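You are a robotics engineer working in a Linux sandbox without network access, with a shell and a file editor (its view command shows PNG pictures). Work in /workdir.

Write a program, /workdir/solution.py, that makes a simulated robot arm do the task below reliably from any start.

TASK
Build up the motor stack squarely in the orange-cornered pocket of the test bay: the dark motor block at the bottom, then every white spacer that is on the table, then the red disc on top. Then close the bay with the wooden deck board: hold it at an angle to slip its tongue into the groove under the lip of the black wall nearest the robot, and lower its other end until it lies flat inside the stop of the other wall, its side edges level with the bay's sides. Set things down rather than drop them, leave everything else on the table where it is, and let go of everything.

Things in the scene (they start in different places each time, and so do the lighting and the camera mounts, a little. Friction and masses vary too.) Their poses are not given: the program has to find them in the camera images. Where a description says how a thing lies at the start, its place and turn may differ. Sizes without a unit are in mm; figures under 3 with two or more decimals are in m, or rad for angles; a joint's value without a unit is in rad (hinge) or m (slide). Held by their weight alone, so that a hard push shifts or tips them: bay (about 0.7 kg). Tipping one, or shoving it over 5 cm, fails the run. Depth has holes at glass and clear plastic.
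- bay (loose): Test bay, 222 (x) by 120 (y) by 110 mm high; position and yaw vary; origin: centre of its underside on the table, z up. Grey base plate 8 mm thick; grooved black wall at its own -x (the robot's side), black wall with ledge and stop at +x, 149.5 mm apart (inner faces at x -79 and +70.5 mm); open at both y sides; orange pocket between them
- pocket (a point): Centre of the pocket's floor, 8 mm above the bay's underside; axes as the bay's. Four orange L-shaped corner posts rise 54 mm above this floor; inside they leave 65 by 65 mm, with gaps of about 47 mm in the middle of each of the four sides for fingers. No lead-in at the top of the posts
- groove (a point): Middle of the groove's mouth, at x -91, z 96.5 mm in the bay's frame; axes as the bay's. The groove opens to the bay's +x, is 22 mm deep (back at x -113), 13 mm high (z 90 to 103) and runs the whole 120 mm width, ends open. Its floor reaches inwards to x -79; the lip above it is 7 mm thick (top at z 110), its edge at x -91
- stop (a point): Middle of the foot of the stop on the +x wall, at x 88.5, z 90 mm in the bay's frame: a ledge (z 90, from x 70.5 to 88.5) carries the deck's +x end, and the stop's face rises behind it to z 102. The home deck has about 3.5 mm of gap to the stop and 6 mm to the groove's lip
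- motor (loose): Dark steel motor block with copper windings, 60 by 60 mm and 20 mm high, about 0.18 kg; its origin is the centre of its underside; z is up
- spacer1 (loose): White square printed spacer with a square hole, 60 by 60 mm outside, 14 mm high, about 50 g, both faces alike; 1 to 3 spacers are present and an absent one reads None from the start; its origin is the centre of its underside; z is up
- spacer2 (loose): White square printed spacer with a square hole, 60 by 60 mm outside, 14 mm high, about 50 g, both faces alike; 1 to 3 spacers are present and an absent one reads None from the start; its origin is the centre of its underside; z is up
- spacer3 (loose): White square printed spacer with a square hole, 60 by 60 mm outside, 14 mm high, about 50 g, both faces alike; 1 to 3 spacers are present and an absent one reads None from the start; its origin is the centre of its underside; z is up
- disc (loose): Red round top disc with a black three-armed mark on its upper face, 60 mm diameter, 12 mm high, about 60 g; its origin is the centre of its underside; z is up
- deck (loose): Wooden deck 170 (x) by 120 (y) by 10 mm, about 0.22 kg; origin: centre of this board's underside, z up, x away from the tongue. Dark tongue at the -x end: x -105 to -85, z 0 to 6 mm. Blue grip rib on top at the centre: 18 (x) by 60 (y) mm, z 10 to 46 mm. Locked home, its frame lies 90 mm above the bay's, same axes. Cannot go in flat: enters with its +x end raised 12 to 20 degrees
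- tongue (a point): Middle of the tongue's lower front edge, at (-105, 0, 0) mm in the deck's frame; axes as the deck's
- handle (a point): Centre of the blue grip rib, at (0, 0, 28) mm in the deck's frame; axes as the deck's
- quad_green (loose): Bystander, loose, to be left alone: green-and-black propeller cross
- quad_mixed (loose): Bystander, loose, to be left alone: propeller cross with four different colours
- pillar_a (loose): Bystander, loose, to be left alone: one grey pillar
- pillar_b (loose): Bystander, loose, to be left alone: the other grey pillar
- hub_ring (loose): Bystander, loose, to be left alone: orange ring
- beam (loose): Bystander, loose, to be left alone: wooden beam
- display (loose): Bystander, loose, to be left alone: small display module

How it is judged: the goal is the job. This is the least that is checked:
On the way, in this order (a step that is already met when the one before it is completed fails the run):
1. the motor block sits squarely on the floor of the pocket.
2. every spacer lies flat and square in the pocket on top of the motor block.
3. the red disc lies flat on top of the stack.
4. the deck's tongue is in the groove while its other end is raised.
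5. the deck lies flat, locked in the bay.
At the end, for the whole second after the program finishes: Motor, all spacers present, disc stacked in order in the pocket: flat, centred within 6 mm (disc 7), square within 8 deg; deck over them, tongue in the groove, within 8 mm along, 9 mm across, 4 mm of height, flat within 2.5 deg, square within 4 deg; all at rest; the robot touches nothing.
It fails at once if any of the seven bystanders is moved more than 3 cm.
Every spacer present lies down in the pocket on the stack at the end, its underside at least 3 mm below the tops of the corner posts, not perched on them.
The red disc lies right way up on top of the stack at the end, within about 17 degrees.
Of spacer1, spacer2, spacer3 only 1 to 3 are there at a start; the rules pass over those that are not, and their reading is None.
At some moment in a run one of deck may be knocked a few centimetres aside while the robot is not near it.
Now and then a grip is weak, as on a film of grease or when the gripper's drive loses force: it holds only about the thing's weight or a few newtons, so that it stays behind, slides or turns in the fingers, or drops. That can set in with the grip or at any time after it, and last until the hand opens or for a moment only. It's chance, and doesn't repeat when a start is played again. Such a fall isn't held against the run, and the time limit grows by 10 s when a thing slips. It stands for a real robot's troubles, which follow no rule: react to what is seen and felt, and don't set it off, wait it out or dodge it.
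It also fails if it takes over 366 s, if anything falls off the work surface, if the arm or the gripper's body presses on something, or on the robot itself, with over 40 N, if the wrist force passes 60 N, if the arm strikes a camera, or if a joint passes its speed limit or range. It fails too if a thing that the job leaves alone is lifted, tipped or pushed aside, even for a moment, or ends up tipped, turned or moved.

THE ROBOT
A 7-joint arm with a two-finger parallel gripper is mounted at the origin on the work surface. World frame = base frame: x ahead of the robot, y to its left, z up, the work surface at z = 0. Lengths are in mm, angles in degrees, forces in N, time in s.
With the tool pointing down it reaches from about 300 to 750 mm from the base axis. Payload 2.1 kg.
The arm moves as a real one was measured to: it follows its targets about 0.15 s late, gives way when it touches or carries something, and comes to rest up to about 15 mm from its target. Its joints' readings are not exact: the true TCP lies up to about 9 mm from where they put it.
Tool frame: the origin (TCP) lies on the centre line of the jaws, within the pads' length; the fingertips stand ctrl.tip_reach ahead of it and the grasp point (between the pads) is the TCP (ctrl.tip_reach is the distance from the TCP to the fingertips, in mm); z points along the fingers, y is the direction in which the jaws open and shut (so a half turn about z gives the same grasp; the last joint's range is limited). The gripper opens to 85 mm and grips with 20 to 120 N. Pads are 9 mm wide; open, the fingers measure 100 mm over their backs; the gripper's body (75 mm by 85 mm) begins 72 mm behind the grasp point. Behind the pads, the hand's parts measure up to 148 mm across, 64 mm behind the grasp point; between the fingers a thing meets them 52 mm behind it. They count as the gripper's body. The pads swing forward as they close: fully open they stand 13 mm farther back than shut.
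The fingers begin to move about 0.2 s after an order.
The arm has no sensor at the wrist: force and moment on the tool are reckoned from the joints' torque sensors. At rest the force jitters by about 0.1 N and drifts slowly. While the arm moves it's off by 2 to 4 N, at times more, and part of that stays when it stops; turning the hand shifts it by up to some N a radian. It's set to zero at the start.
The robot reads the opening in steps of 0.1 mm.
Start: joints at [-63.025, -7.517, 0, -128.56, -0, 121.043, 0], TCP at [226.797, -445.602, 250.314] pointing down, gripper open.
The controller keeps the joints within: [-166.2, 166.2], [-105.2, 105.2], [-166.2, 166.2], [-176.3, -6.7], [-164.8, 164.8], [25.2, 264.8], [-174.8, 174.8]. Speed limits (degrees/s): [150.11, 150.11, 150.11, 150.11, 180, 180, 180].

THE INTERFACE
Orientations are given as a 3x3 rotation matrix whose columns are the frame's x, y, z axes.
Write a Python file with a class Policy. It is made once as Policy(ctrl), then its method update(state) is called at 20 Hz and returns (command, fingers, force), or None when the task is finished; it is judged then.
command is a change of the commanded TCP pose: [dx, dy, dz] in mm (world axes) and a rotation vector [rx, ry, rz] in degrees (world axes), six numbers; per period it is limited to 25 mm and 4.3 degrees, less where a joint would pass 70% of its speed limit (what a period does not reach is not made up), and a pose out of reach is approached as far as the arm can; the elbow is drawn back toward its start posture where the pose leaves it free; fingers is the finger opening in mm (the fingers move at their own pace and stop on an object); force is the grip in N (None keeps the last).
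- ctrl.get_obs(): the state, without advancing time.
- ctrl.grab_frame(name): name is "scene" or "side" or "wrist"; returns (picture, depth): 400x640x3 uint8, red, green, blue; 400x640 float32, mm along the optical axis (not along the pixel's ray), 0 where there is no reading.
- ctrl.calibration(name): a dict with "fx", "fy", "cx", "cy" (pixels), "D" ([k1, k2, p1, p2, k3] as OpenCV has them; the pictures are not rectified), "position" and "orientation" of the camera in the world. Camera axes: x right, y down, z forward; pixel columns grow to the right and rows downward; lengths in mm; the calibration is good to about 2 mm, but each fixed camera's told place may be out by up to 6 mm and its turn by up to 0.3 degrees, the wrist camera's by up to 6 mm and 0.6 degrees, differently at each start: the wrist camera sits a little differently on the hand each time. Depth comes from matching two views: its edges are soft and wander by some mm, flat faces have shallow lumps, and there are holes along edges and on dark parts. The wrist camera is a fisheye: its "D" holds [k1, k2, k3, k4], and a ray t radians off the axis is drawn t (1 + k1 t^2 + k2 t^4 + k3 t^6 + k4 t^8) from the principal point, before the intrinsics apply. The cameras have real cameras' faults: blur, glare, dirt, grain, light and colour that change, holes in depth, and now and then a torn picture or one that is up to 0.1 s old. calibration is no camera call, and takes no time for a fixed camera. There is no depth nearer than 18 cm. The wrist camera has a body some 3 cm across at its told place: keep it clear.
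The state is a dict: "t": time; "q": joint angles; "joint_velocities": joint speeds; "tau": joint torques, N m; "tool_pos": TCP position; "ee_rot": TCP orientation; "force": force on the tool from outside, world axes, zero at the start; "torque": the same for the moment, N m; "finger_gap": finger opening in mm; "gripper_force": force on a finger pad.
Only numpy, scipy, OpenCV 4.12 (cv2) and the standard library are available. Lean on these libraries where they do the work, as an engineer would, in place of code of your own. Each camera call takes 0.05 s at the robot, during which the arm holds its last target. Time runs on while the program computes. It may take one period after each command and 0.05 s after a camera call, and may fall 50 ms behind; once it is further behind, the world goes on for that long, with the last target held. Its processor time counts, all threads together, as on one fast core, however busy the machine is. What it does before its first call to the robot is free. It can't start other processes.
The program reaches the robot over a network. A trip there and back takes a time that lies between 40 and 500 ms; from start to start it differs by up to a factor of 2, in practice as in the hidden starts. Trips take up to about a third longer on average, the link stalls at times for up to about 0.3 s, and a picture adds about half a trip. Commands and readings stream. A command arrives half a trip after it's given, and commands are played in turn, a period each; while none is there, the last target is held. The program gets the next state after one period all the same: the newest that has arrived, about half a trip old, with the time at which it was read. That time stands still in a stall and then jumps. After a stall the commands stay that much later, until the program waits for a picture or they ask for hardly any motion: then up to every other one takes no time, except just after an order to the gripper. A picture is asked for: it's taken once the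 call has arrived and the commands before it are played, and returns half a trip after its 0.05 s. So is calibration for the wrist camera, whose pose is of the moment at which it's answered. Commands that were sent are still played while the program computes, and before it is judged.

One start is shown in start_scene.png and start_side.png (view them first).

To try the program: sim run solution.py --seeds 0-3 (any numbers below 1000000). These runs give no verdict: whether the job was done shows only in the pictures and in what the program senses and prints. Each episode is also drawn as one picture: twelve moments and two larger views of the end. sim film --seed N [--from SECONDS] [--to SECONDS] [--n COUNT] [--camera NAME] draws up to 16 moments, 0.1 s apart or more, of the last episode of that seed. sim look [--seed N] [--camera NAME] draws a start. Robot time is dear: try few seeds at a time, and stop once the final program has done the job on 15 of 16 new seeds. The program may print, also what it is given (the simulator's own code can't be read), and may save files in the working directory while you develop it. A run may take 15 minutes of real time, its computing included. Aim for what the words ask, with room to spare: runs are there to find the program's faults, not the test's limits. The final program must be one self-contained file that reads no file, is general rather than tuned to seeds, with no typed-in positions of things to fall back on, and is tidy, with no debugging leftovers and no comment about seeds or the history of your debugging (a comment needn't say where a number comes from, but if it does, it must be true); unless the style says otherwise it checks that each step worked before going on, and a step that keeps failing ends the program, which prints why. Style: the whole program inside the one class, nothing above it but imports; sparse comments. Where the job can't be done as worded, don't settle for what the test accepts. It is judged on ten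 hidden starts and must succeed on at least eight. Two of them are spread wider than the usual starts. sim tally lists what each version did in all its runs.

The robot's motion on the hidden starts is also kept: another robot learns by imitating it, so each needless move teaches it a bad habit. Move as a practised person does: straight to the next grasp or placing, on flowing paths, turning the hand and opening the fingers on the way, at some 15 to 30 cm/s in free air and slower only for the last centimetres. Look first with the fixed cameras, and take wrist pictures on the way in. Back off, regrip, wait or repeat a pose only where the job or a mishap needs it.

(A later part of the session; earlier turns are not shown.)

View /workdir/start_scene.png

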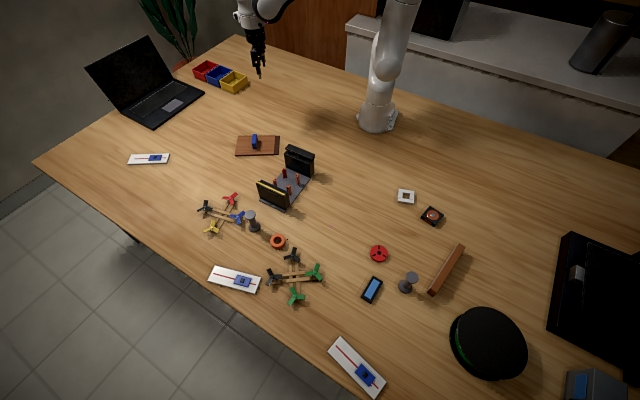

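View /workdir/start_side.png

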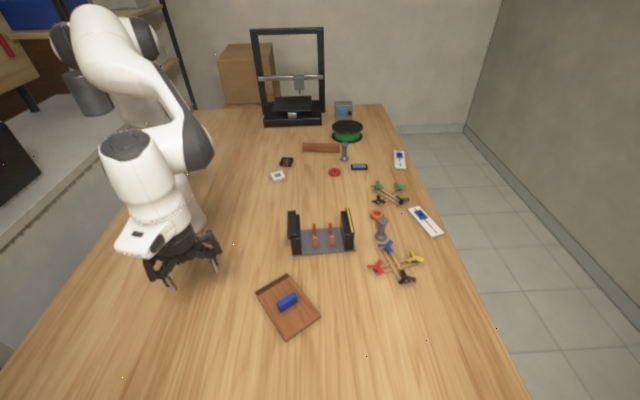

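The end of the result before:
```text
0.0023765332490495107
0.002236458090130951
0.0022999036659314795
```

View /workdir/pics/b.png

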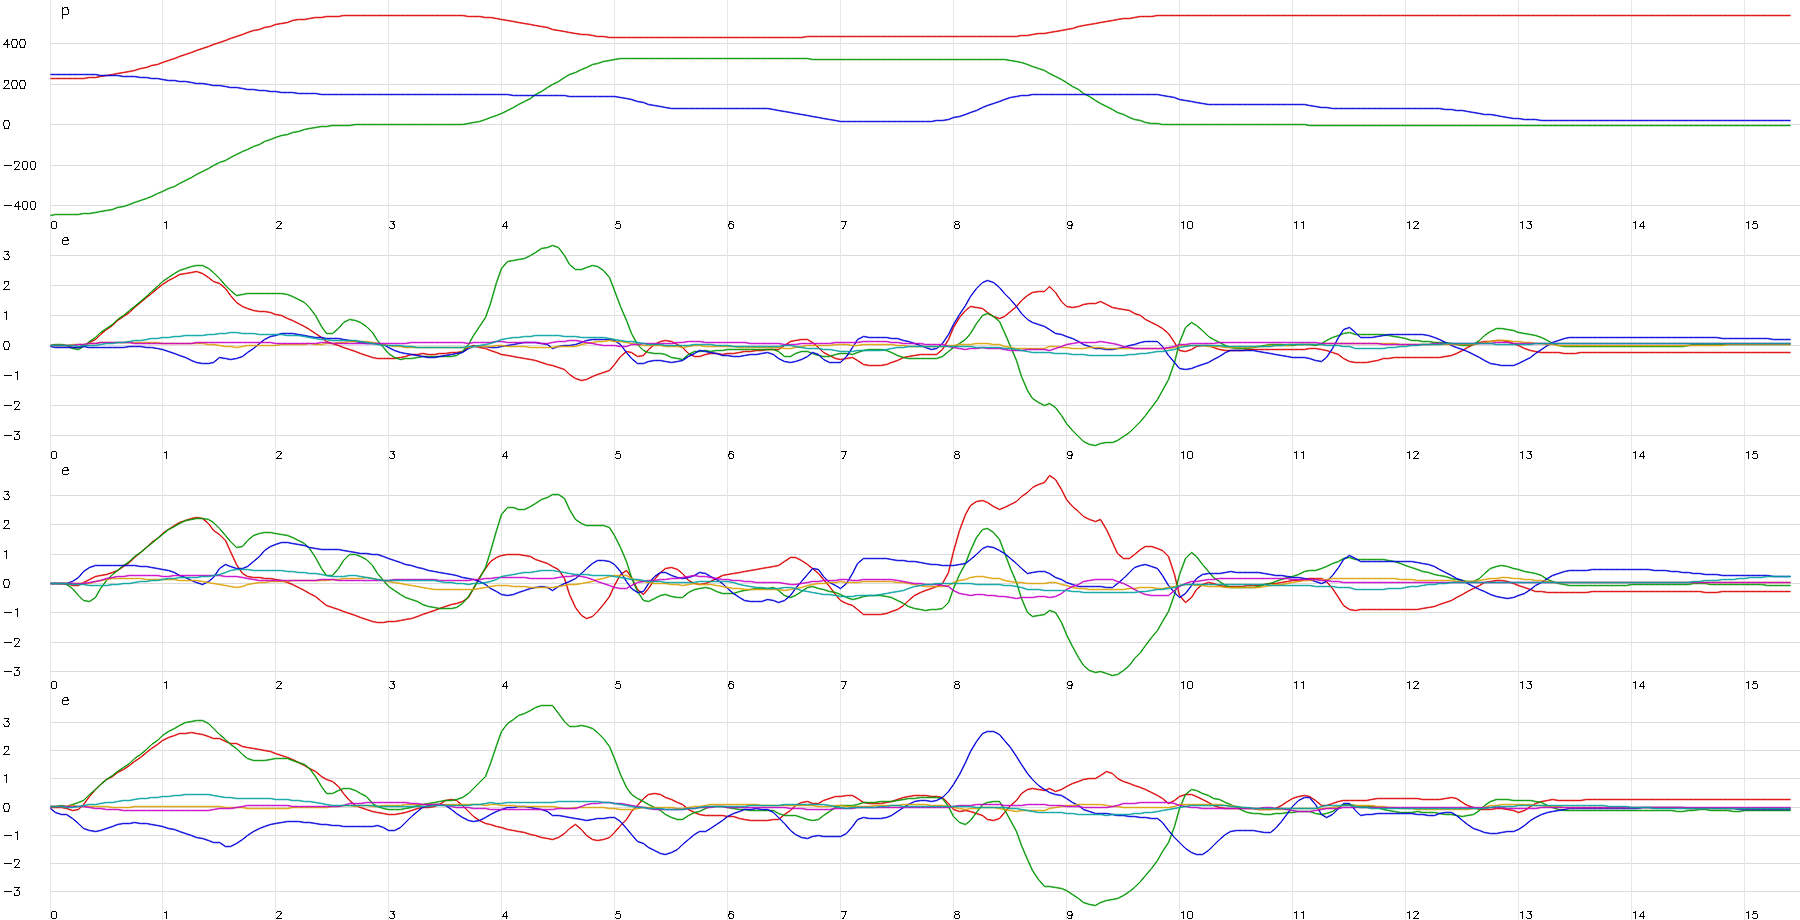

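```bash
cd /workdir; cat > t3.py <<'E'
import pickle,numpy as np,time,cv2
from base import *
np.set_printoptions(precision=3,suppress=True,linewidth=200)
P=Policy.__new__(Policy);P.shapes=P.build_shapes()
def load(s,tag):
    p=[p for p in pickle.load(open(f'data/e1_{s}.pkl','rb'))[1] if p[0]==tag][0];P.state=p[4]
    return P.make_view(p[1],p[2],p[3]),p[5]
def ortho(v,T,half,cell,grid=10):
    x,y=np.meshgrid(np.arange(-half[0],half[0],cell),np.arange(-half[1],half[1],cell))
    im=cv2.remap(v.image,P.pixels(v,P.apply(T,np.dstack([x,y,0*x]))),None,cv2.INTER_CUBIC)[...,::-1].copy()
    im=cv2.normalize(im,None,0,255,cv2.NORM_MINMAX)
    for a in range(-200,200,grid):
        for b in range(-200,200,grid): cv2.circle(im,(round((a+half[0])/cell),round((b+half[1])/cell)),2 if a%50==0 and b%50==0 else 1,(0,255,0),-1)
    return im
if __name__=='__main__':
    for s in (0,1):
        for p in pickle.load(open(f'data/e1_{s}.pkl','rb'))[1]:
            v,_=load(s,p[0]);print(s,p[0],v.plane[:2]*57.3,round(v.plane@[*P.state['tool_pos'][:2],1],1),P.state['tool_pos'],P.state['finger_gap'],len(v.points))
    o=[];r=[]
    for s in (0,1):
        v,T=load(s,'bay');v.T[2,3]-=v.plane@[*T[:2,3],1];sc,T=next(P.match(v,'bay',T[:3,3],20,P.heading(T)+np.arange(-3,3.1,.5),1.5));print(sc)
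        o.append(np.hstack([ortho(v,T@P.pose(z=z),(128,80),.4) for z in (110,62,8)]))
        for k in ('motor','spacer','disc'):
            v,T=load(s,k);v.T[2,3]-=v.plane@[*T[:2,3],1];sc,T=next(P.match(v,k,T[:3,3],20,P.heading(T)+np.arange(-8,8.1,1),1));print(sc)
            r.append(ortho(v,T@P.pose(z=P.HEIGHT[k]),(40,40),.25))
    f=[]
    for s in range(12):
        f.append(cv2.resize(pickle.load(open(f'data/s{s}.pkl','rb'))['wrist'][0][0][200:320,260:420,::-1],None,fx=2,fy=2,interpolation=cv2.INTER_CUBIC))
    cv2.imwrite('pics/a.png',np.vstack(o+[np.hstack(r),np.hstack(f[:6]),np.hstack(f[6:])]))
E
python3 t3.py
```

View /workdir/pics/a.png

```text
0 start [-0.346 -1.161] 6.2 [ 226.743 -445.493  249.03 ] 85.422 5373
0 bay [ 0.741 -1.022] 5.9 [543.819  40.545 140.654] 85.008 15423
0 motor [ 0.843 -0.658] 5.5 [434.654 330.592  82.914] 85.008 13388
0 motor_low [ 1.015 -0.856] 5.1 [434.968 331.122  19.46 ] 85.008 1595
0 motor_hover [ 0.619 -0.826] 6.3 [544.476  42.243 104.594] 57.269999999999996 14121
0 motor_hover2 [ 0.785 -0.942] 6.3 [548.235  39.426  91.853] 57.269999999999996 12790
0 spacer [1.337 0.012] 6.4 [379.37  461.909  83.067] 85.008 13154
0 spacer_low [1.205 0.084] 5.6 [379.772 463.422  19.245] 85.008 1782
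0 spacer_hover [ 0.489 -0.778] 7.0 [548.632  43.269 100.537] 56.855999999999995 13279
0 spacer_hover2 [ 0.918 -0.889] 7.0 [547.276  39.167  91.326] 56.855999999999995 12919
0 disc [ 0.695 -0.817] 7.5 [601.069 311.254  81.981] 85.008 12328
0 disc_low [ 1.161 -0.723] 6.5 [600.954 310.991  19.509] 85.008 1316
0 disc_hover [ 0.587 -0.811] 8.0 [546.716  42.471 103.861] 54.233999999999995 13855
0 disc_hover2 [ 1.165 -0.869] 9.8 [548.069  38.867  92.522] 54.233999999999995 12992
0 deck [ 0.401 -1.315] 8.8 [ 546.8   -379.28   111.582] 85.008 13109
0 deck_low [ 0.395 -1.359] 7.2 [ 542.766 -378.612   36.654] 0.0 5581
0 deck_hover [1.24  0.203] 6.4 [553.446  39.7   172.678] 0.0 10885
1 start [-0.191 -1.049] 3.9 [ 226.738 -445.493  249.024] 85.422 5442
1 bay [ 0.598 -0.768] 4.2 [ 505.65  -108.337  141.644] 85.008 14622
1 motor [ 0.697 -0.679] 4.8 [629.521 155.391  82.292] 85.008 13344
1 motor_low [ 0.907 -0.568] 4.8 [629.667 156.132  19.14 ] 85.008 2089
1 motor_hover [ 0.425 -0.523] 4.0 [ 507.349 -108.766  104.054] 57.269999999999996 13074
1 motor_hover2 [ 0.824 -0.655] 5.1 [ 511.429 -112.301   92.864] 57.269999999999996 11943
1 spacer [ 1.015 -0.07 ] 4.5 [440.1   406.525  83.283] 85.008 14146
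1 spacer_low [0.972 0.012] 4.2 [439.689 406.894  19.063] 85.008 2268
1 spacer_hover [ 0.616 -0.473] 4.3 [ 507.242 -107.685  103.815] 56.855999999999995 13068
1 spacer_hover2 [ 0.86  -0.571] 5.1 [ 510.16  -111.891   92.067] 56.855999999999995 12131
1 disc [ 0.517 -0.407] 3.4 [443.368 194.269  83.153] 85.008 14718
1 disc_low [ 0.416 -0.386] 4.1 [444.277 195.248  18.673] 85.008 2374
1 disc_hover [ 0.587 -0.52 ] 4.3 [ 506.61  -107.654  103.381] 56.442 13057
1 disc_hover2 [ 0.885 -0.566] 5.3 [ 510.525 -111.725   92.316] 56.442 11976
1 deck [ 0.435 -0.787] 5.2 [ 419.158 -430.469  110.734] 85.008 10157
1 deck_low [ 0.358 -0.887] 5.4 [ 417.093 -429.897   37.11 ] 0.0 4417
1 deck_hover [0.474 0.112] 4.6 [ 515.166 -106.982  171.598] 0.0 10348
0.3888920843601227
0.7550886869430542
0.6874076724052429
0.9330524802207947
0.45461931824684143
0.8487414121627808
0.7942702174186707
0.9310152530670166
```

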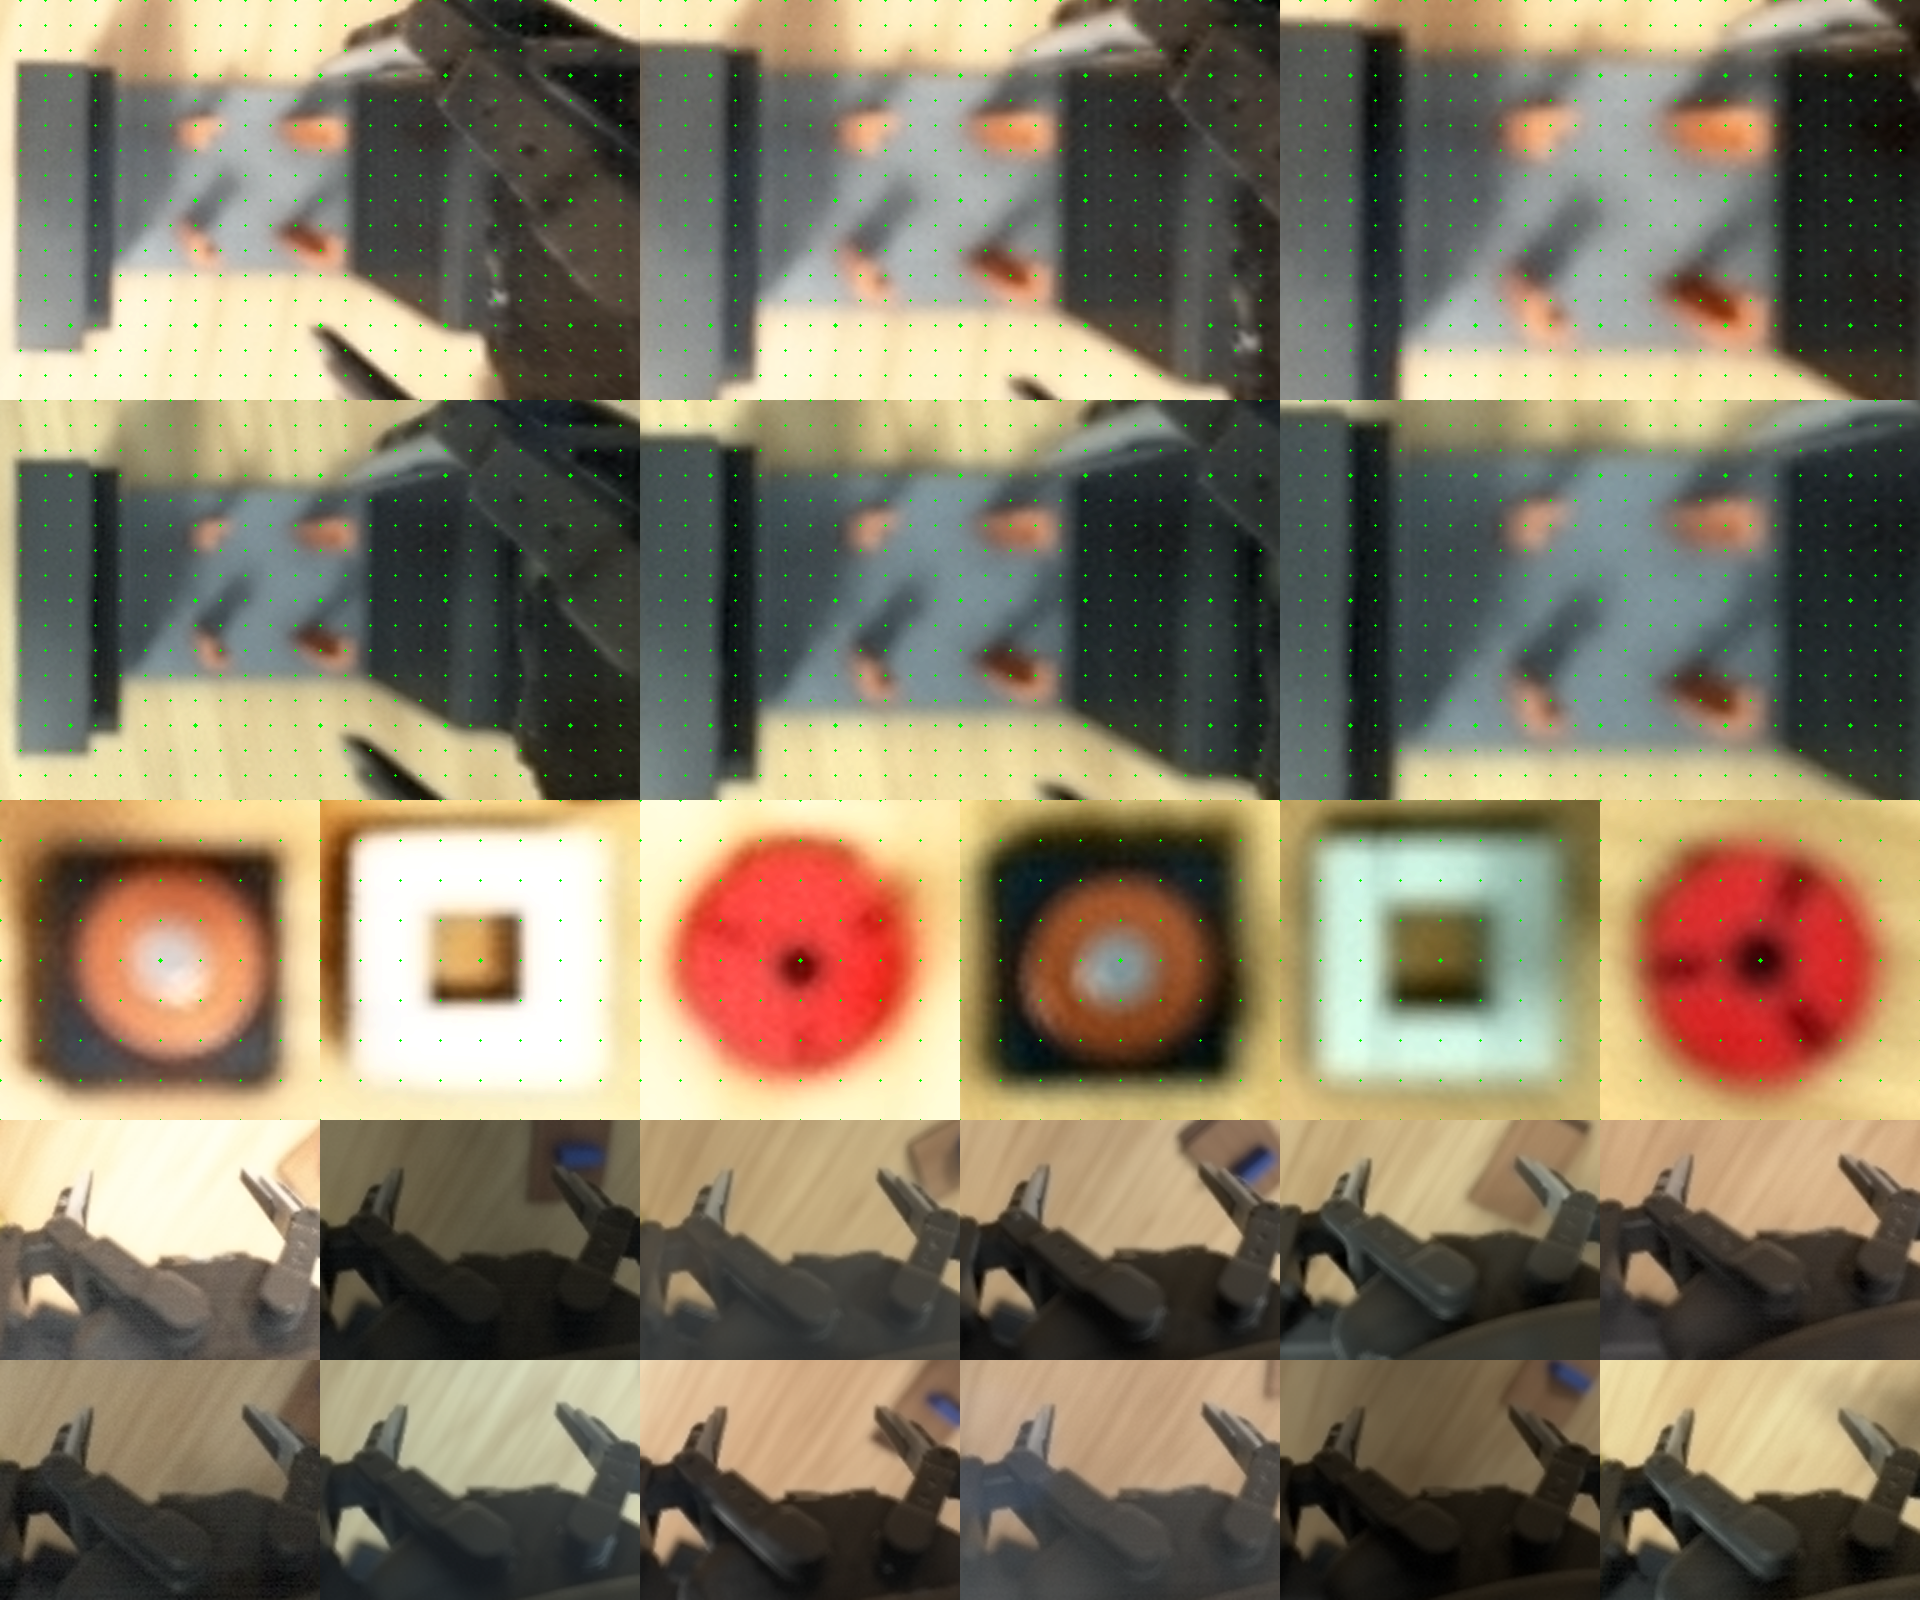

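```bash
cd /workdir; python3 - <<'E'
s=open('base.py').read()
a=s.index("    # Vision")
s=s[:a]+'''    # Models: upright convex prisms, coloured in shares of the table's colour

    @staticmethod
    def prism(outline, z0, z1, colour, edged=True):
        along = np.roll(outline, -1, 0) - outline
        sides = np.c_[along[:, 1], -along[:, 0], np.zeros(len(along))]
        low, top = (np.c_[outline, np.full(len(outline), z)] for z in (z0, z1))
        lines = [(a, b, 1.0) for a, b in zip(top, np.roll(top, -1, 0))]
        if z1 - z0 > 1:
            lines += [(a, b, 0.4 if z0 == 0 else 1.0) for a, b in zip(low, np.roll(low, -1, 0))]
        if z1 - z0 > 30:
            lines += [(a, b, 0.6) for a, b in zip(low, top)]
        marks = []
        for a, b, weight in lines if edged else []:
            length = np.linalg.norm(b - a)
            count = max(1, round(length / 6))
            marks += [[*(a + (b - a) * (i + 0.5) / count), *((b - a) / length), weight] for i in range(count)]
        return SimpleNamespace(low=low, top=top, colour=np.array(colour), marks=np.reshape(marks, (-1, 7)),
                               normals=np.vstack([sides, (0, 0, 1), (0, 0, -1)]), offsets=np.r_[(sides * low).sum(1), z1, -z0])

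    def build_shapes(self):
        def box(x0, x1, y0, y1, *rest):
            (x0, x1), (y0, y1) = sorted((x0, x1)), sorted((y0, y1))
            return self.prism(np.array([(x0, y0), (x1, y0), (x1, y1), (x0, y1)], float), *rest)

        def drum(radius, *rest):
            angles = np.linspace(0, 2 * np.pi, 24 if radius > 15 else 12, endpoint=False)
            return self.prism(radius * np.c_[np.cos(angles), np.sin(angles)], *rest)

        def frame(*rest):
            return [box(*span, *rest) for s in (-1, 1) for span in ((-30, 30, 13 * s, 30 * s), (13 * s, 30 * s, -13, 13))]

        black, unknown = (0.17, 0.2, 0.3), (np.nan,) * 3
        posts = [box(sx * a, sx * 36.5, sy * b, sy * 36.5, 8, 62, (1.0, 0.55, 0.4))
                 for sx in (-1, 1) for sy in (-1, 1) for a, b in ((32.5, 23.5), (23.5, 32.5))]
        return {
            "motor": [box(-30, 30, -30, 30, 0, 20, (0.27, 0.3, 0.42)), drum(24, 20, 20.2, (1.0, 0.7, 0.6)),
                      drum(10, 20.2, 20.4, (0.95, 1.2, 1.6))],
            "spacer": frame(0, 13.9, (0.9, 1.0, 1.2), False) + frame(13.9, 14, (1.15, 1.45, 2.0)),
            "disc": [drum(30, 0, 12, (0.95, 0.3, 0.42)), drum(6, 12, 12.2, black)],
            "deck": [box(-105, -85, -60, 60, 0, 6, (0.35, 0.28, 0.3)), box(-85, 85, -60, 60, 0, 10, (0.7, 0.57, 0.55)),
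                     box(-9, 9, -30, 30, 10, 46, (0.2, 0.4, 1.4))],
            "bay": [box(-121, 101, -60, 60, 0, 8, (0.4, 0.5, 0.8)), *posts, box(-113, -79, -60, 60, 8, 90, black),
                    box(-121, -113, -60, 60, 90, 103, black), box(-121, -91, -60, 60, 103, 110, black),
                    box(70.5, 96.5, -60, 60, 8, 90, black), box(88.5, 96.5, -60, 60, 90, 102, black),
                    box(88.5, 96.5, -60, 60, 102, 102.2, (1.1, 1.25, 0.7))],
            "finger": [box(-7, 7, -5, 5, -20, 6, unknown, False), box(-14, 14, -6, 9, -45, -20, unknown, False)],
            "palm": [box(-22, 22, -75, 75, -75, -42, unknown, False), box(-40, 40, -75, 75, -170, -70, unknown, False)],
        }

    def faces(self, kind, T, eye):
        """The faces of a thing that are turned to the eye, back to front."""
        eye = self.apply(np.linalg.inv(T), eye)

        def order(solid):
            return solid.low[0, 2], -np.linalg.norm(np.clip(eye, solid.low.min(0), solid.low.max(0)) - eye)

        for solid in sorted(self.shapes[kind], key=order):
            low, top = self.apply(T, solid.low), self.apply(T, solid.top)
            for i in np.flatnonzero((solid.normals @ eye > solid.offsets)[:-2]):
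                j = (i + 1) % len(low)
                yield np.array([low[i], low[j], top[j], top[i]]), 0.6 * solid.colour
            yield top, solid.colour

    def cast(self, things, eye, points):
        """Number of the first solid on the ray to each point, counted through all things; -1 for the table."""
        hits = [np.full(len(points), 50.0)]
        for kind, T in things:
            origin, rays = (eye - T[:3, 3]) @ T[:3, :3], (points - eye) @ T[:3, :3]
            for solid in self.shapes[kind]:
                slope = rays @ solid.normals.T + 1e-12
                t = (solid.offsets - solid.normals @ origin) / slope
                enter, leave = np.where(slope < 0, t, 0).max(1), np.where(slope > 0, t, np.inf).min(1)
                hits.append(np.where(enter < leave, enter, np.inf))
        return np.argmin(hits, axis=0) - 1

    # Vision

    def pixels(self, view, points):
        p, lens = (points - view.T[:3, 3]) @ view.T[:3, :3], view.lens
        if len(lens["D"]) == 4:
            r = np.hypot(p[..., 0], p[..., 1]) + 1e-9
            t = np.arctan2(r, p[..., 2])
            scale = t * np.polyval([*lens["D"][::-1], 1], t * t) / r
        else:
            scale = 1 / p[..., 2]
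        return p[..., :2] * scale[..., None] * (lens["fx"], lens["fy"]) + (lens["cx"], lens["cy"])

    @staticmethod
    def sample(view, uv):
        return cv2.remap(view.image, uv.astype(np.float32), None, cv2.INTER_LINEAR, borderMode=cv2.BORDER_REPLICATE)

    def make_view(self, image, depth, lens, T, pivot):
        """A picture whose camera pose is corrected, about pivot, so that the table in it lies at z = 0."""
        v, u = 2 * np.array(np.nonzero(depth[::2, ::2]))
        K = np.array([[lens["fx"], 0, lens["cx"]], [0, lens["fy"], lens["cy"]], [0, 0, 1]])
        model = cv2.fisheye if len(lens["D"]) == 4 else cv2
        rays = model.undistortPoints(np.c_[u, v][:, None].astype(float), K, np.asarray(lens["D"], float))[:, 0]
        points = self.apply(T, np.c_[rays, np.ones(len(u))] * depth[v, u, None]) - pivot
        near = np.hypot(points[:, 0], points[:, 1]) < 500
        A, plane = np.c_[points[:, :2], np.ones(len(u))], np.array([0, 0, -pivot[2]])
        for band in (25, 10, 6, 4):
            table = near & (np.abs(points[:, 2] - A @ plane) < band)
            plane = np.linalg.lstsq(A[table], points[table, 2], rcond=None)[0]
        level = self.pose(*pivot[:2], -plane[2], 0, np.degrees(plane[0]), -np.degrees(plane[1]))
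        fix = level @ self.pose(*np.negative(pivot))
        image = image / (np.median(image[v, u][table], axis=0).astype(np.float32) + 2)
        return SimpleNamespace(image=image, lens=lens, T=fix @ T, fix=fix, points=self.apply(level, points), colours=image[v, u])

    def match(self, view, kind, centre, reach, yaws, cell=4.0):
        """Correlate drawings of a thing with the picture around centre; yields (score, pose), best first."""
        eye, level = view.T[:3, 3], np.add(centre, [0, 0, self.HEIGHT[kind]])
        n = round({"bay": 190, "deck": 130}.get(kind, 45) / cell)
        reach = np.round(np.broadcast_to(reach, 2) / cell)
        x, y = np.meshgrid(*(np.arange(-r - n, r + n + 1) * cell for r in reach))
        mix = np.float32([[1, -1, 0], [0, -0.6, 0.6], [0.25, 0.25, 0.1]])
        picture = cv2.transform(np.minimum(self.sample(view, self.pixels(view, np.dstack([x, y, 0 * x]) + level)), 2.5), mix)
        scores = []
        for yaw in yaws:
            drawing = np.ones((6 * n + 3, 6 * n + 3, 3), np.float32)
            for corners, colour in self.faces(kind, self.pose(*centre, yaw), eye):
                flat = eye + (corners - eye) * ((level[2] - eye[2]) / (corners[:, 2:] - eye[2]))
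                cv2.fillConvexPoly(drawing, np.round((flat - level)[:, :2] * 3 / cell + 3 * n + 1).astype(np.int32), colour.tolist())
            drawing = cv2.transform(cv2.blur(drawing, (5, 5))[1::3, 1::3], mix)
            scores.append(cv2.matchTemplate(picture, drawing, cv2.TM_CCOEFF_NORMED))
        best, which = np.max(scores, axis=0), np.argmax(scores, axis=0)
        while True:
            _, score, _, (u, v) = cv2.minMaxLoc(best)
            yield score, self.pose(*(centre[:2] + ((u, v) - reach) * cell), centre[2], yaws[which[v, u]])
            cv2.circle(best, (u, v), round(50 / cell), -1, -1)

    def outline(self, view, kind, T, others):
        """Points on a thing's visible edges, a point just outside each, the colour step there and a weight."""
        things, eye, solids = [(kind, T), *others], view.T[:3, 3], self.shapes[kind]
        marks = np.vstack([s.marks for s in solids])
        owner = np.repeat(np.arange(len(solids)), [len(s.marks) for s in solids])
        points = self.apply(T, marks[:, :3])
        across = np.cross(marks[:, 3:6] @ T[:3, :3].T, points - eye)
        across /= np.linalg.norm(across, axis=1, keepdims=True)
        hits = self.cast(things, eye, np.vstack([points + d * across for d in (-2.5, -0.3, 0.3, 2.5)])).reshape(4, -1)
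        flip = hits[1] != owner
        hits, across = np.where(flip, hits[::-1], hits), np.where(flip[:, None], -across, across)
        colours = np.array([s.colour for k, _ in things for s in self.shapes[k]] + [np.ones(3)])[hits]
        step = colours[1] - colours[2]
        size = np.linalg.norm(step, axis=1)
        keep = (hits[1] == owner) & (size > 0.2) & (np.linalg.norm(colours[0] - colours[3], axis=1) > 0.2)
        return marks[keep, :3], marks[keep, :3] + across[keep] @ T[:3, :3], step[keep] / size[keep, None], marks[keep, 6]

    def fit(self, view, kind, guess, spread, others=(), searches=(6, 3, 2, 1.5)):
        """Pull a thing's outline onto the picture's edges; spread is the doubt in guess, in the thing's own axes."""
        x, spread = np.zeros(7), np.r_[spread, 0.5]
        for i, search in enumerate(searches):
            T = guess @ self.pose(*x[:6])
            if i < 2:
                points, outside, step, weight = self.outline(view, kind, T, others)
                if len(points) < 8:
                    return 0.0, guess
            uv = self.pixels(view, self.apply(T, points))
            normal = self.pixels(view, self.apply(T, outside)) - uv
            normal /= np.linalg.norm(normal, axis=1, keepdims=True)
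            offsets = np.arange(-2 * search - 3, 2 * search + 3.1, 0.25)
            lines = uv[:, None] + offsets[:, None] * normal[:, None]
            strips = sum(self.sample(view, lines + (normal[:, ::-1] * (d, -d))[:, None]) for d in (-1, 0, 1)) / 3
            edge = -ndimage.gaussian_filter1d(np.einsum("nkc,nc->nk", strips, step), 3, order=1)
            peaks = (edge == ndimage.maximum_filter1d(edge, 3)) & (edge > 0.002)
            merit = np.sqrt(np.abs(edge)) * peaks * np.exp(-0.5 * (offsets / search) ** 2)
            rows, best = np.arange(len(uv)), merit.argmax(1)
            strength = np.maximum(edge[rows, best], 0) * (merit.max(1) > 0)
            strength = np.minimum(strength / (0.6 * np.percentile(strength, 70) + 0.002), 1)
            # Bright areas bleed into dark ones; the seventh unknown is by how many pixels.
            bleed = -np.tanh(ndimage.gaussian_filter1d(strips.mean(2), 3, order=1)[rows, best] / 0.02)
            J = np.column_stack([((self.pixels(view, self.apply(guess @ self.pose(*(x[:6] + d)), points)) - uv) * normal).sum(1)
                                 for d in np.eye(6)] + [bleed])
            target, miss = offsets[best] + J @ x, np.zeros(len(uv))
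            for _ in range(8):
                w = weight * strength / (1 + (miss / (0.3 * search)) ** 2)
                x = np.linalg.solve(J.T * w @ J + np.diag(spread ** -2.0), J.T * w @ target)
                miss = target - J @ x
        return np.average((np.abs(miss) < 1.2) & (strength > 0.3), weights=weight), guess @ self.pose(*x[:6])
'''
open('base.py','w').write(s)
E
cat > dbg.py <<'E'
import numpy as np,cv2
def overlay(P,v,things,others=(),size=480,box=None):
    pts=[P.pixels(v,P.apply(T,P.outline(v,k,T,[t for t in things if t[1] is not T]+list(others))[0])) for k,T in things]
    a=np.vstack(pts);c=(a.min(0)+a.max(0))/2 if len(a) else np.array([320,200]);h=np.ptp(a,axis=0).max()/2+18 if len(a) else 100;z=size/2/h
    M=np.array([[z,0,size/2-c[0]*z],[0,z,size/2-c[1]*z]]);im=cv2.warpAffine(np.clip(v.image[...,::-1]*[110,150,180],0,255).astype('u1'),M,(size,size),flags=cv2.INTER_CUBIC)
    for p,col in zip(pts,[(0,255,0),(255,0,255),(255,255,0)]*4):
        for q in p@M[:,:2].T+M[:,2]:cv2.circle(im,tuple(np.round(q*8).astype(int)),10,col,-1,cv2.LINE_AA,3)
    return im
def sheet(ims,fn,n=4):
    ims=ims+[0*ims[0]]*(-len(ims)%n);cv2.imwrite(fn,np.vstack([np.hstack(ims[i:i+n]) for i in range(0,len(ims),n)]))
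E
cat > t3.py <<'E'
import pickle,numpy as np,time,cv2
from base import *
from dbg import *
np.set_printoptions(precision=2,suppress=True,linewidth=200)
P=Policy.__new__(Policy);P.shapes=P.build_shapes();inv=np.linalg.inv
six=lambda T:np.r_[T[:3,3],Rotation.from_matrix(T[:3,:3]).as_euler('ZYX',degrees=True)]
def load(s,tag):
    p=[p for p in pickle.load(open(f'data/e1_{s}.pkl','rb'))[1] if p[0]==tag][0];P.state=p[4]
    p0=pickle.load(open(f'data/e1_{s}.pkl','rb'))[1][0];H=lambda R,t:np.r_[np.c_[R,t],[[0,0,0,1]]]
    mount=inv(H(p0[4]['ee_rot'],p0[4]['tool_pos']))@H(p0[3]['orientation'],p0[3]['position'])
    v=P.make_view(p[1],p[2],p[3],P.hand()@mount,P.hand()[:3,3]);v.hand=v.fix@P.hand();g=P.state['finger_gap'];z=(85-g)*.3
    v.grip=[('palm',v.hand@P.pose(z=z))]+[('finger',v.hand@P.pose(z=z,yaw=a)@P.pose(y=g/2+5)) for a in (0,180)]
    return v,p[5]
o=[]
for s in (0,1):
    for k in ('motor','spacer','disc'):
        v,T=load(s,k);sc,T=next(P.match(v,k,T[:3,3],20,P.heading(T)+np.arange(-8,8.1,4),2));q,T=P.fit(v,k,T,[5,5,.3,5,.1,.1],v.grip,(3,2,1.5));print(s,k,round(q,2),six(T),'free z',six(P.fit(v,k,T,[5,5,15,5,.1,.1],v.grip)[1]))
        o.append(overlay(P,v,[(k,T)],v.grip));fix=v.fix;load(s,k+'_low');held=inv(fix@P.hand())@T;F=np.diag([1,-1,-1,1]);print('   pred',six(F@held))
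        for h in ('_hover','_hover2'):
            v,B=load(s,k+h);t=time.time();G=v.hand@held
            q,B=P.fit(v,'bay',B,[10,10,.3,5,.1,.1],v.grip+[(k,G)]);q2,G=P.fit(v,k,G,[5,5,.3,5,.1,.1],v.grip+[('bay',B)]);t=time.time()-t
            print('   bay %.2f'%q,six(B),'6dof',six(P.fit(v,'bay',B,[10,10,15,5,3,3],v.grip+[(k,G)])[1]),'held %.2f'%q2,six(F@inv(v.hand)@G),six(F@inv(v.hand)@P.fit(v,k,G,[5,5,15,5,.1,.1],v.grip+[('bay',B)])[1])[:3],round(t,3))
        o.append(overlay(P,v,[('bay',B),(k,G)],v.grip))
sheet(o,'pics/a.png')
E
python3 t3.py
```

View /workdir/pics/a.png

```text
0 motor 0.69 [444.4  332.19  -0.01  92.74   0.    -0.  ] free z [446.87 333.94  -8.33  91.59   0.     0.  ]
   pred [ 10.54   0.63 -13.74  94.62   0.41  -0.67]
   bay 0.60 [553.51  44.6   -0.07 -10.83  -0.01  -0.01] 6dof [552.06  44.1   -5.27 -11.57   1.33  -1.49] held 0.90 [ 14.48   0.8  -13.68  92.82   0.39  -0.68] [ 14.65   2.07 -13.24] 0.085
   bay 0.62 [554.35  44.28  -0.07 -10.71   0.    -0.01] 6dof [553.45  44.33  -4.01 -11.07   1.04  -1.54] held 0.73 [ 14.54   2.68 -13.7   92.72   0.39  -0.68] [ 14.72   2.55 -13.06] 0.087
0 spacer 0.57 [389.78 460.6    0.    64.4   -0.     0.  ] free z [388.25 459.09   9.42  64.45  -0.    -0.  ]
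   pred [  2.73 -11.82 -12.45   0.56  -0.69  -1.31]
   bay 0.53 [554.18  45.52  -0.07 -10.61  -0.01  -0.01] 6dof [553.3   45.52  -4.5  -11.24   1.08  -1.05] held 0.79 [  0.89 -13.12 -12.45   0.05  -0.7   -1.3 ] [  0.85 -13.42 -12.3 ] 0.091
   bay 0.59 [554.13  44.98  -0.08 -10.85  -0.01  -0.  ] 6dof [554.34  45.47  -3.3  -10.68   0.46  -1.51] held 0.71 [  0.9   -1.64 -12.71  -0.61  -0.72  -1.3 ] [-0.03  0.37 -9.8 ] 0.092
0 disc 0.71 [613.17 307.27   0.     8.01   0.    -0.  ] free z [613.75 307.84  -0.79   8.02   0.    -0.  ]
   pred [ 13.18  -4.77 -11.81   7.99  -0.64  -1.  ]
   bay 0.64 [552.85  44.38  -0.07 -11.09  -0.01  -0.01] 6dof [552.84  44.7   -4.05 -11.07   0.8   -1.46] held 0.00 [ 13.18  -4.77 -11.81   7.99  -0.64  -1.  ] [ 13.18  -4.77 -11.81] 0.076
   bay 0.64 [554.9   44.2   -0.06 -10.99  -0.01  -0.  ] 6dof [555.13  44.66  -3.36 -10.73   0.74  -1.6 ] held 0.00 [ 13.18  -4.77 -11.81   7.99  -0.64  -1.  ] [ 13.18  -4.77 -11.81] 0.071
1 motor 0.72 [631.46 153.3   -0.02  11.35  -0.    -0.  ] free z [633.93 155.61  -9.41  10.23   0.    -0.  ]
   pred [  2.3   -4.01 -14.17   3.38  -0.64  -0.66]
   bay 0.60 [ 503.31 -111.57   -0.14   10.07   -0.     -0.01] 6dof [ 498.43 -112.24   -5.81    9.64    2.68    0.52] held 0.86 [  5.96  -5.55 -14.11   2.18  -0.66  -0.64] [  7.05  -4.79 -17.26] 0.091
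   bay 0.44 [ 504.97 -113.11   -0.16    9.66   -0.     -0.01] 6dof [ 499.38 -113.11   -6.69    9.76    3.44    0.45] held 0.94 [  6.07  -5.11 -14.11   2.23  -0.66  -0.64] [  6.87  -4.84 -15.97] 0.094
1 spacer 1.0 [444.17 406.92   0.01  38.82  -0.     0.  ] free z [444.04 406.72   0.67  38.85  -0.     0.  ]
   pred [  4.55  -3.82 -14.34  -1.07  -0.92  -0.77]
   bay 0.57 [ 503.99 -111.59   -0.09    9.93    0.01   -0.  ] 6dof [ 499.67 -111.29   -4.99    9.63    2.32    1.05] held 0.86 [  5.27  -4.12 -14.33   0.54  -0.9   -0.79] [  6.24  -4.29 -17.1 ] 0.105
   bay 0.53 [ 504.65 -111.89   -0.15    9.92   -0.     -0.01] 6dof [ 498.68 -112.17   -6.84    9.67    3.43    0.69] held 1.00 [  5.46  -4.42 -14.33   0.31  -0.9   -0.79] [  6.24  -4.21 -16.68] 0.104
1 disc 0.96 [443.23 188.46  -0.01  84.04   0.    -0.  ] free z [443.93 188.64  -2.07  84.05   0.    -0.  ]
   pred [  1.09  -7.2  -14.76  94.06   0.21  -0.73]
   bay 0.64 [ 504.01 -111.37   -0.08   10.08    0.01   -0.  ] 6dof [ 499.62 -111.57   -5.19    9.78    2.36    0.67] held 1.00 [  5.07  -4.21 -14.71  94.07   0.21  -0.73] [  5.08  -4.12 -14.18] 0.093
   bay 0.49 [ 504.84 -112.02   -0.14    9.79   -0.     -0.01] 6dof [ 498.76 -111.78   -6.81    9.63    3.37    0.99] held 1.00 [  4.93  -4.15 -14.71  94.07   0.22  -0.73] [  4.89  -4.15 -14.06] 0.098
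```

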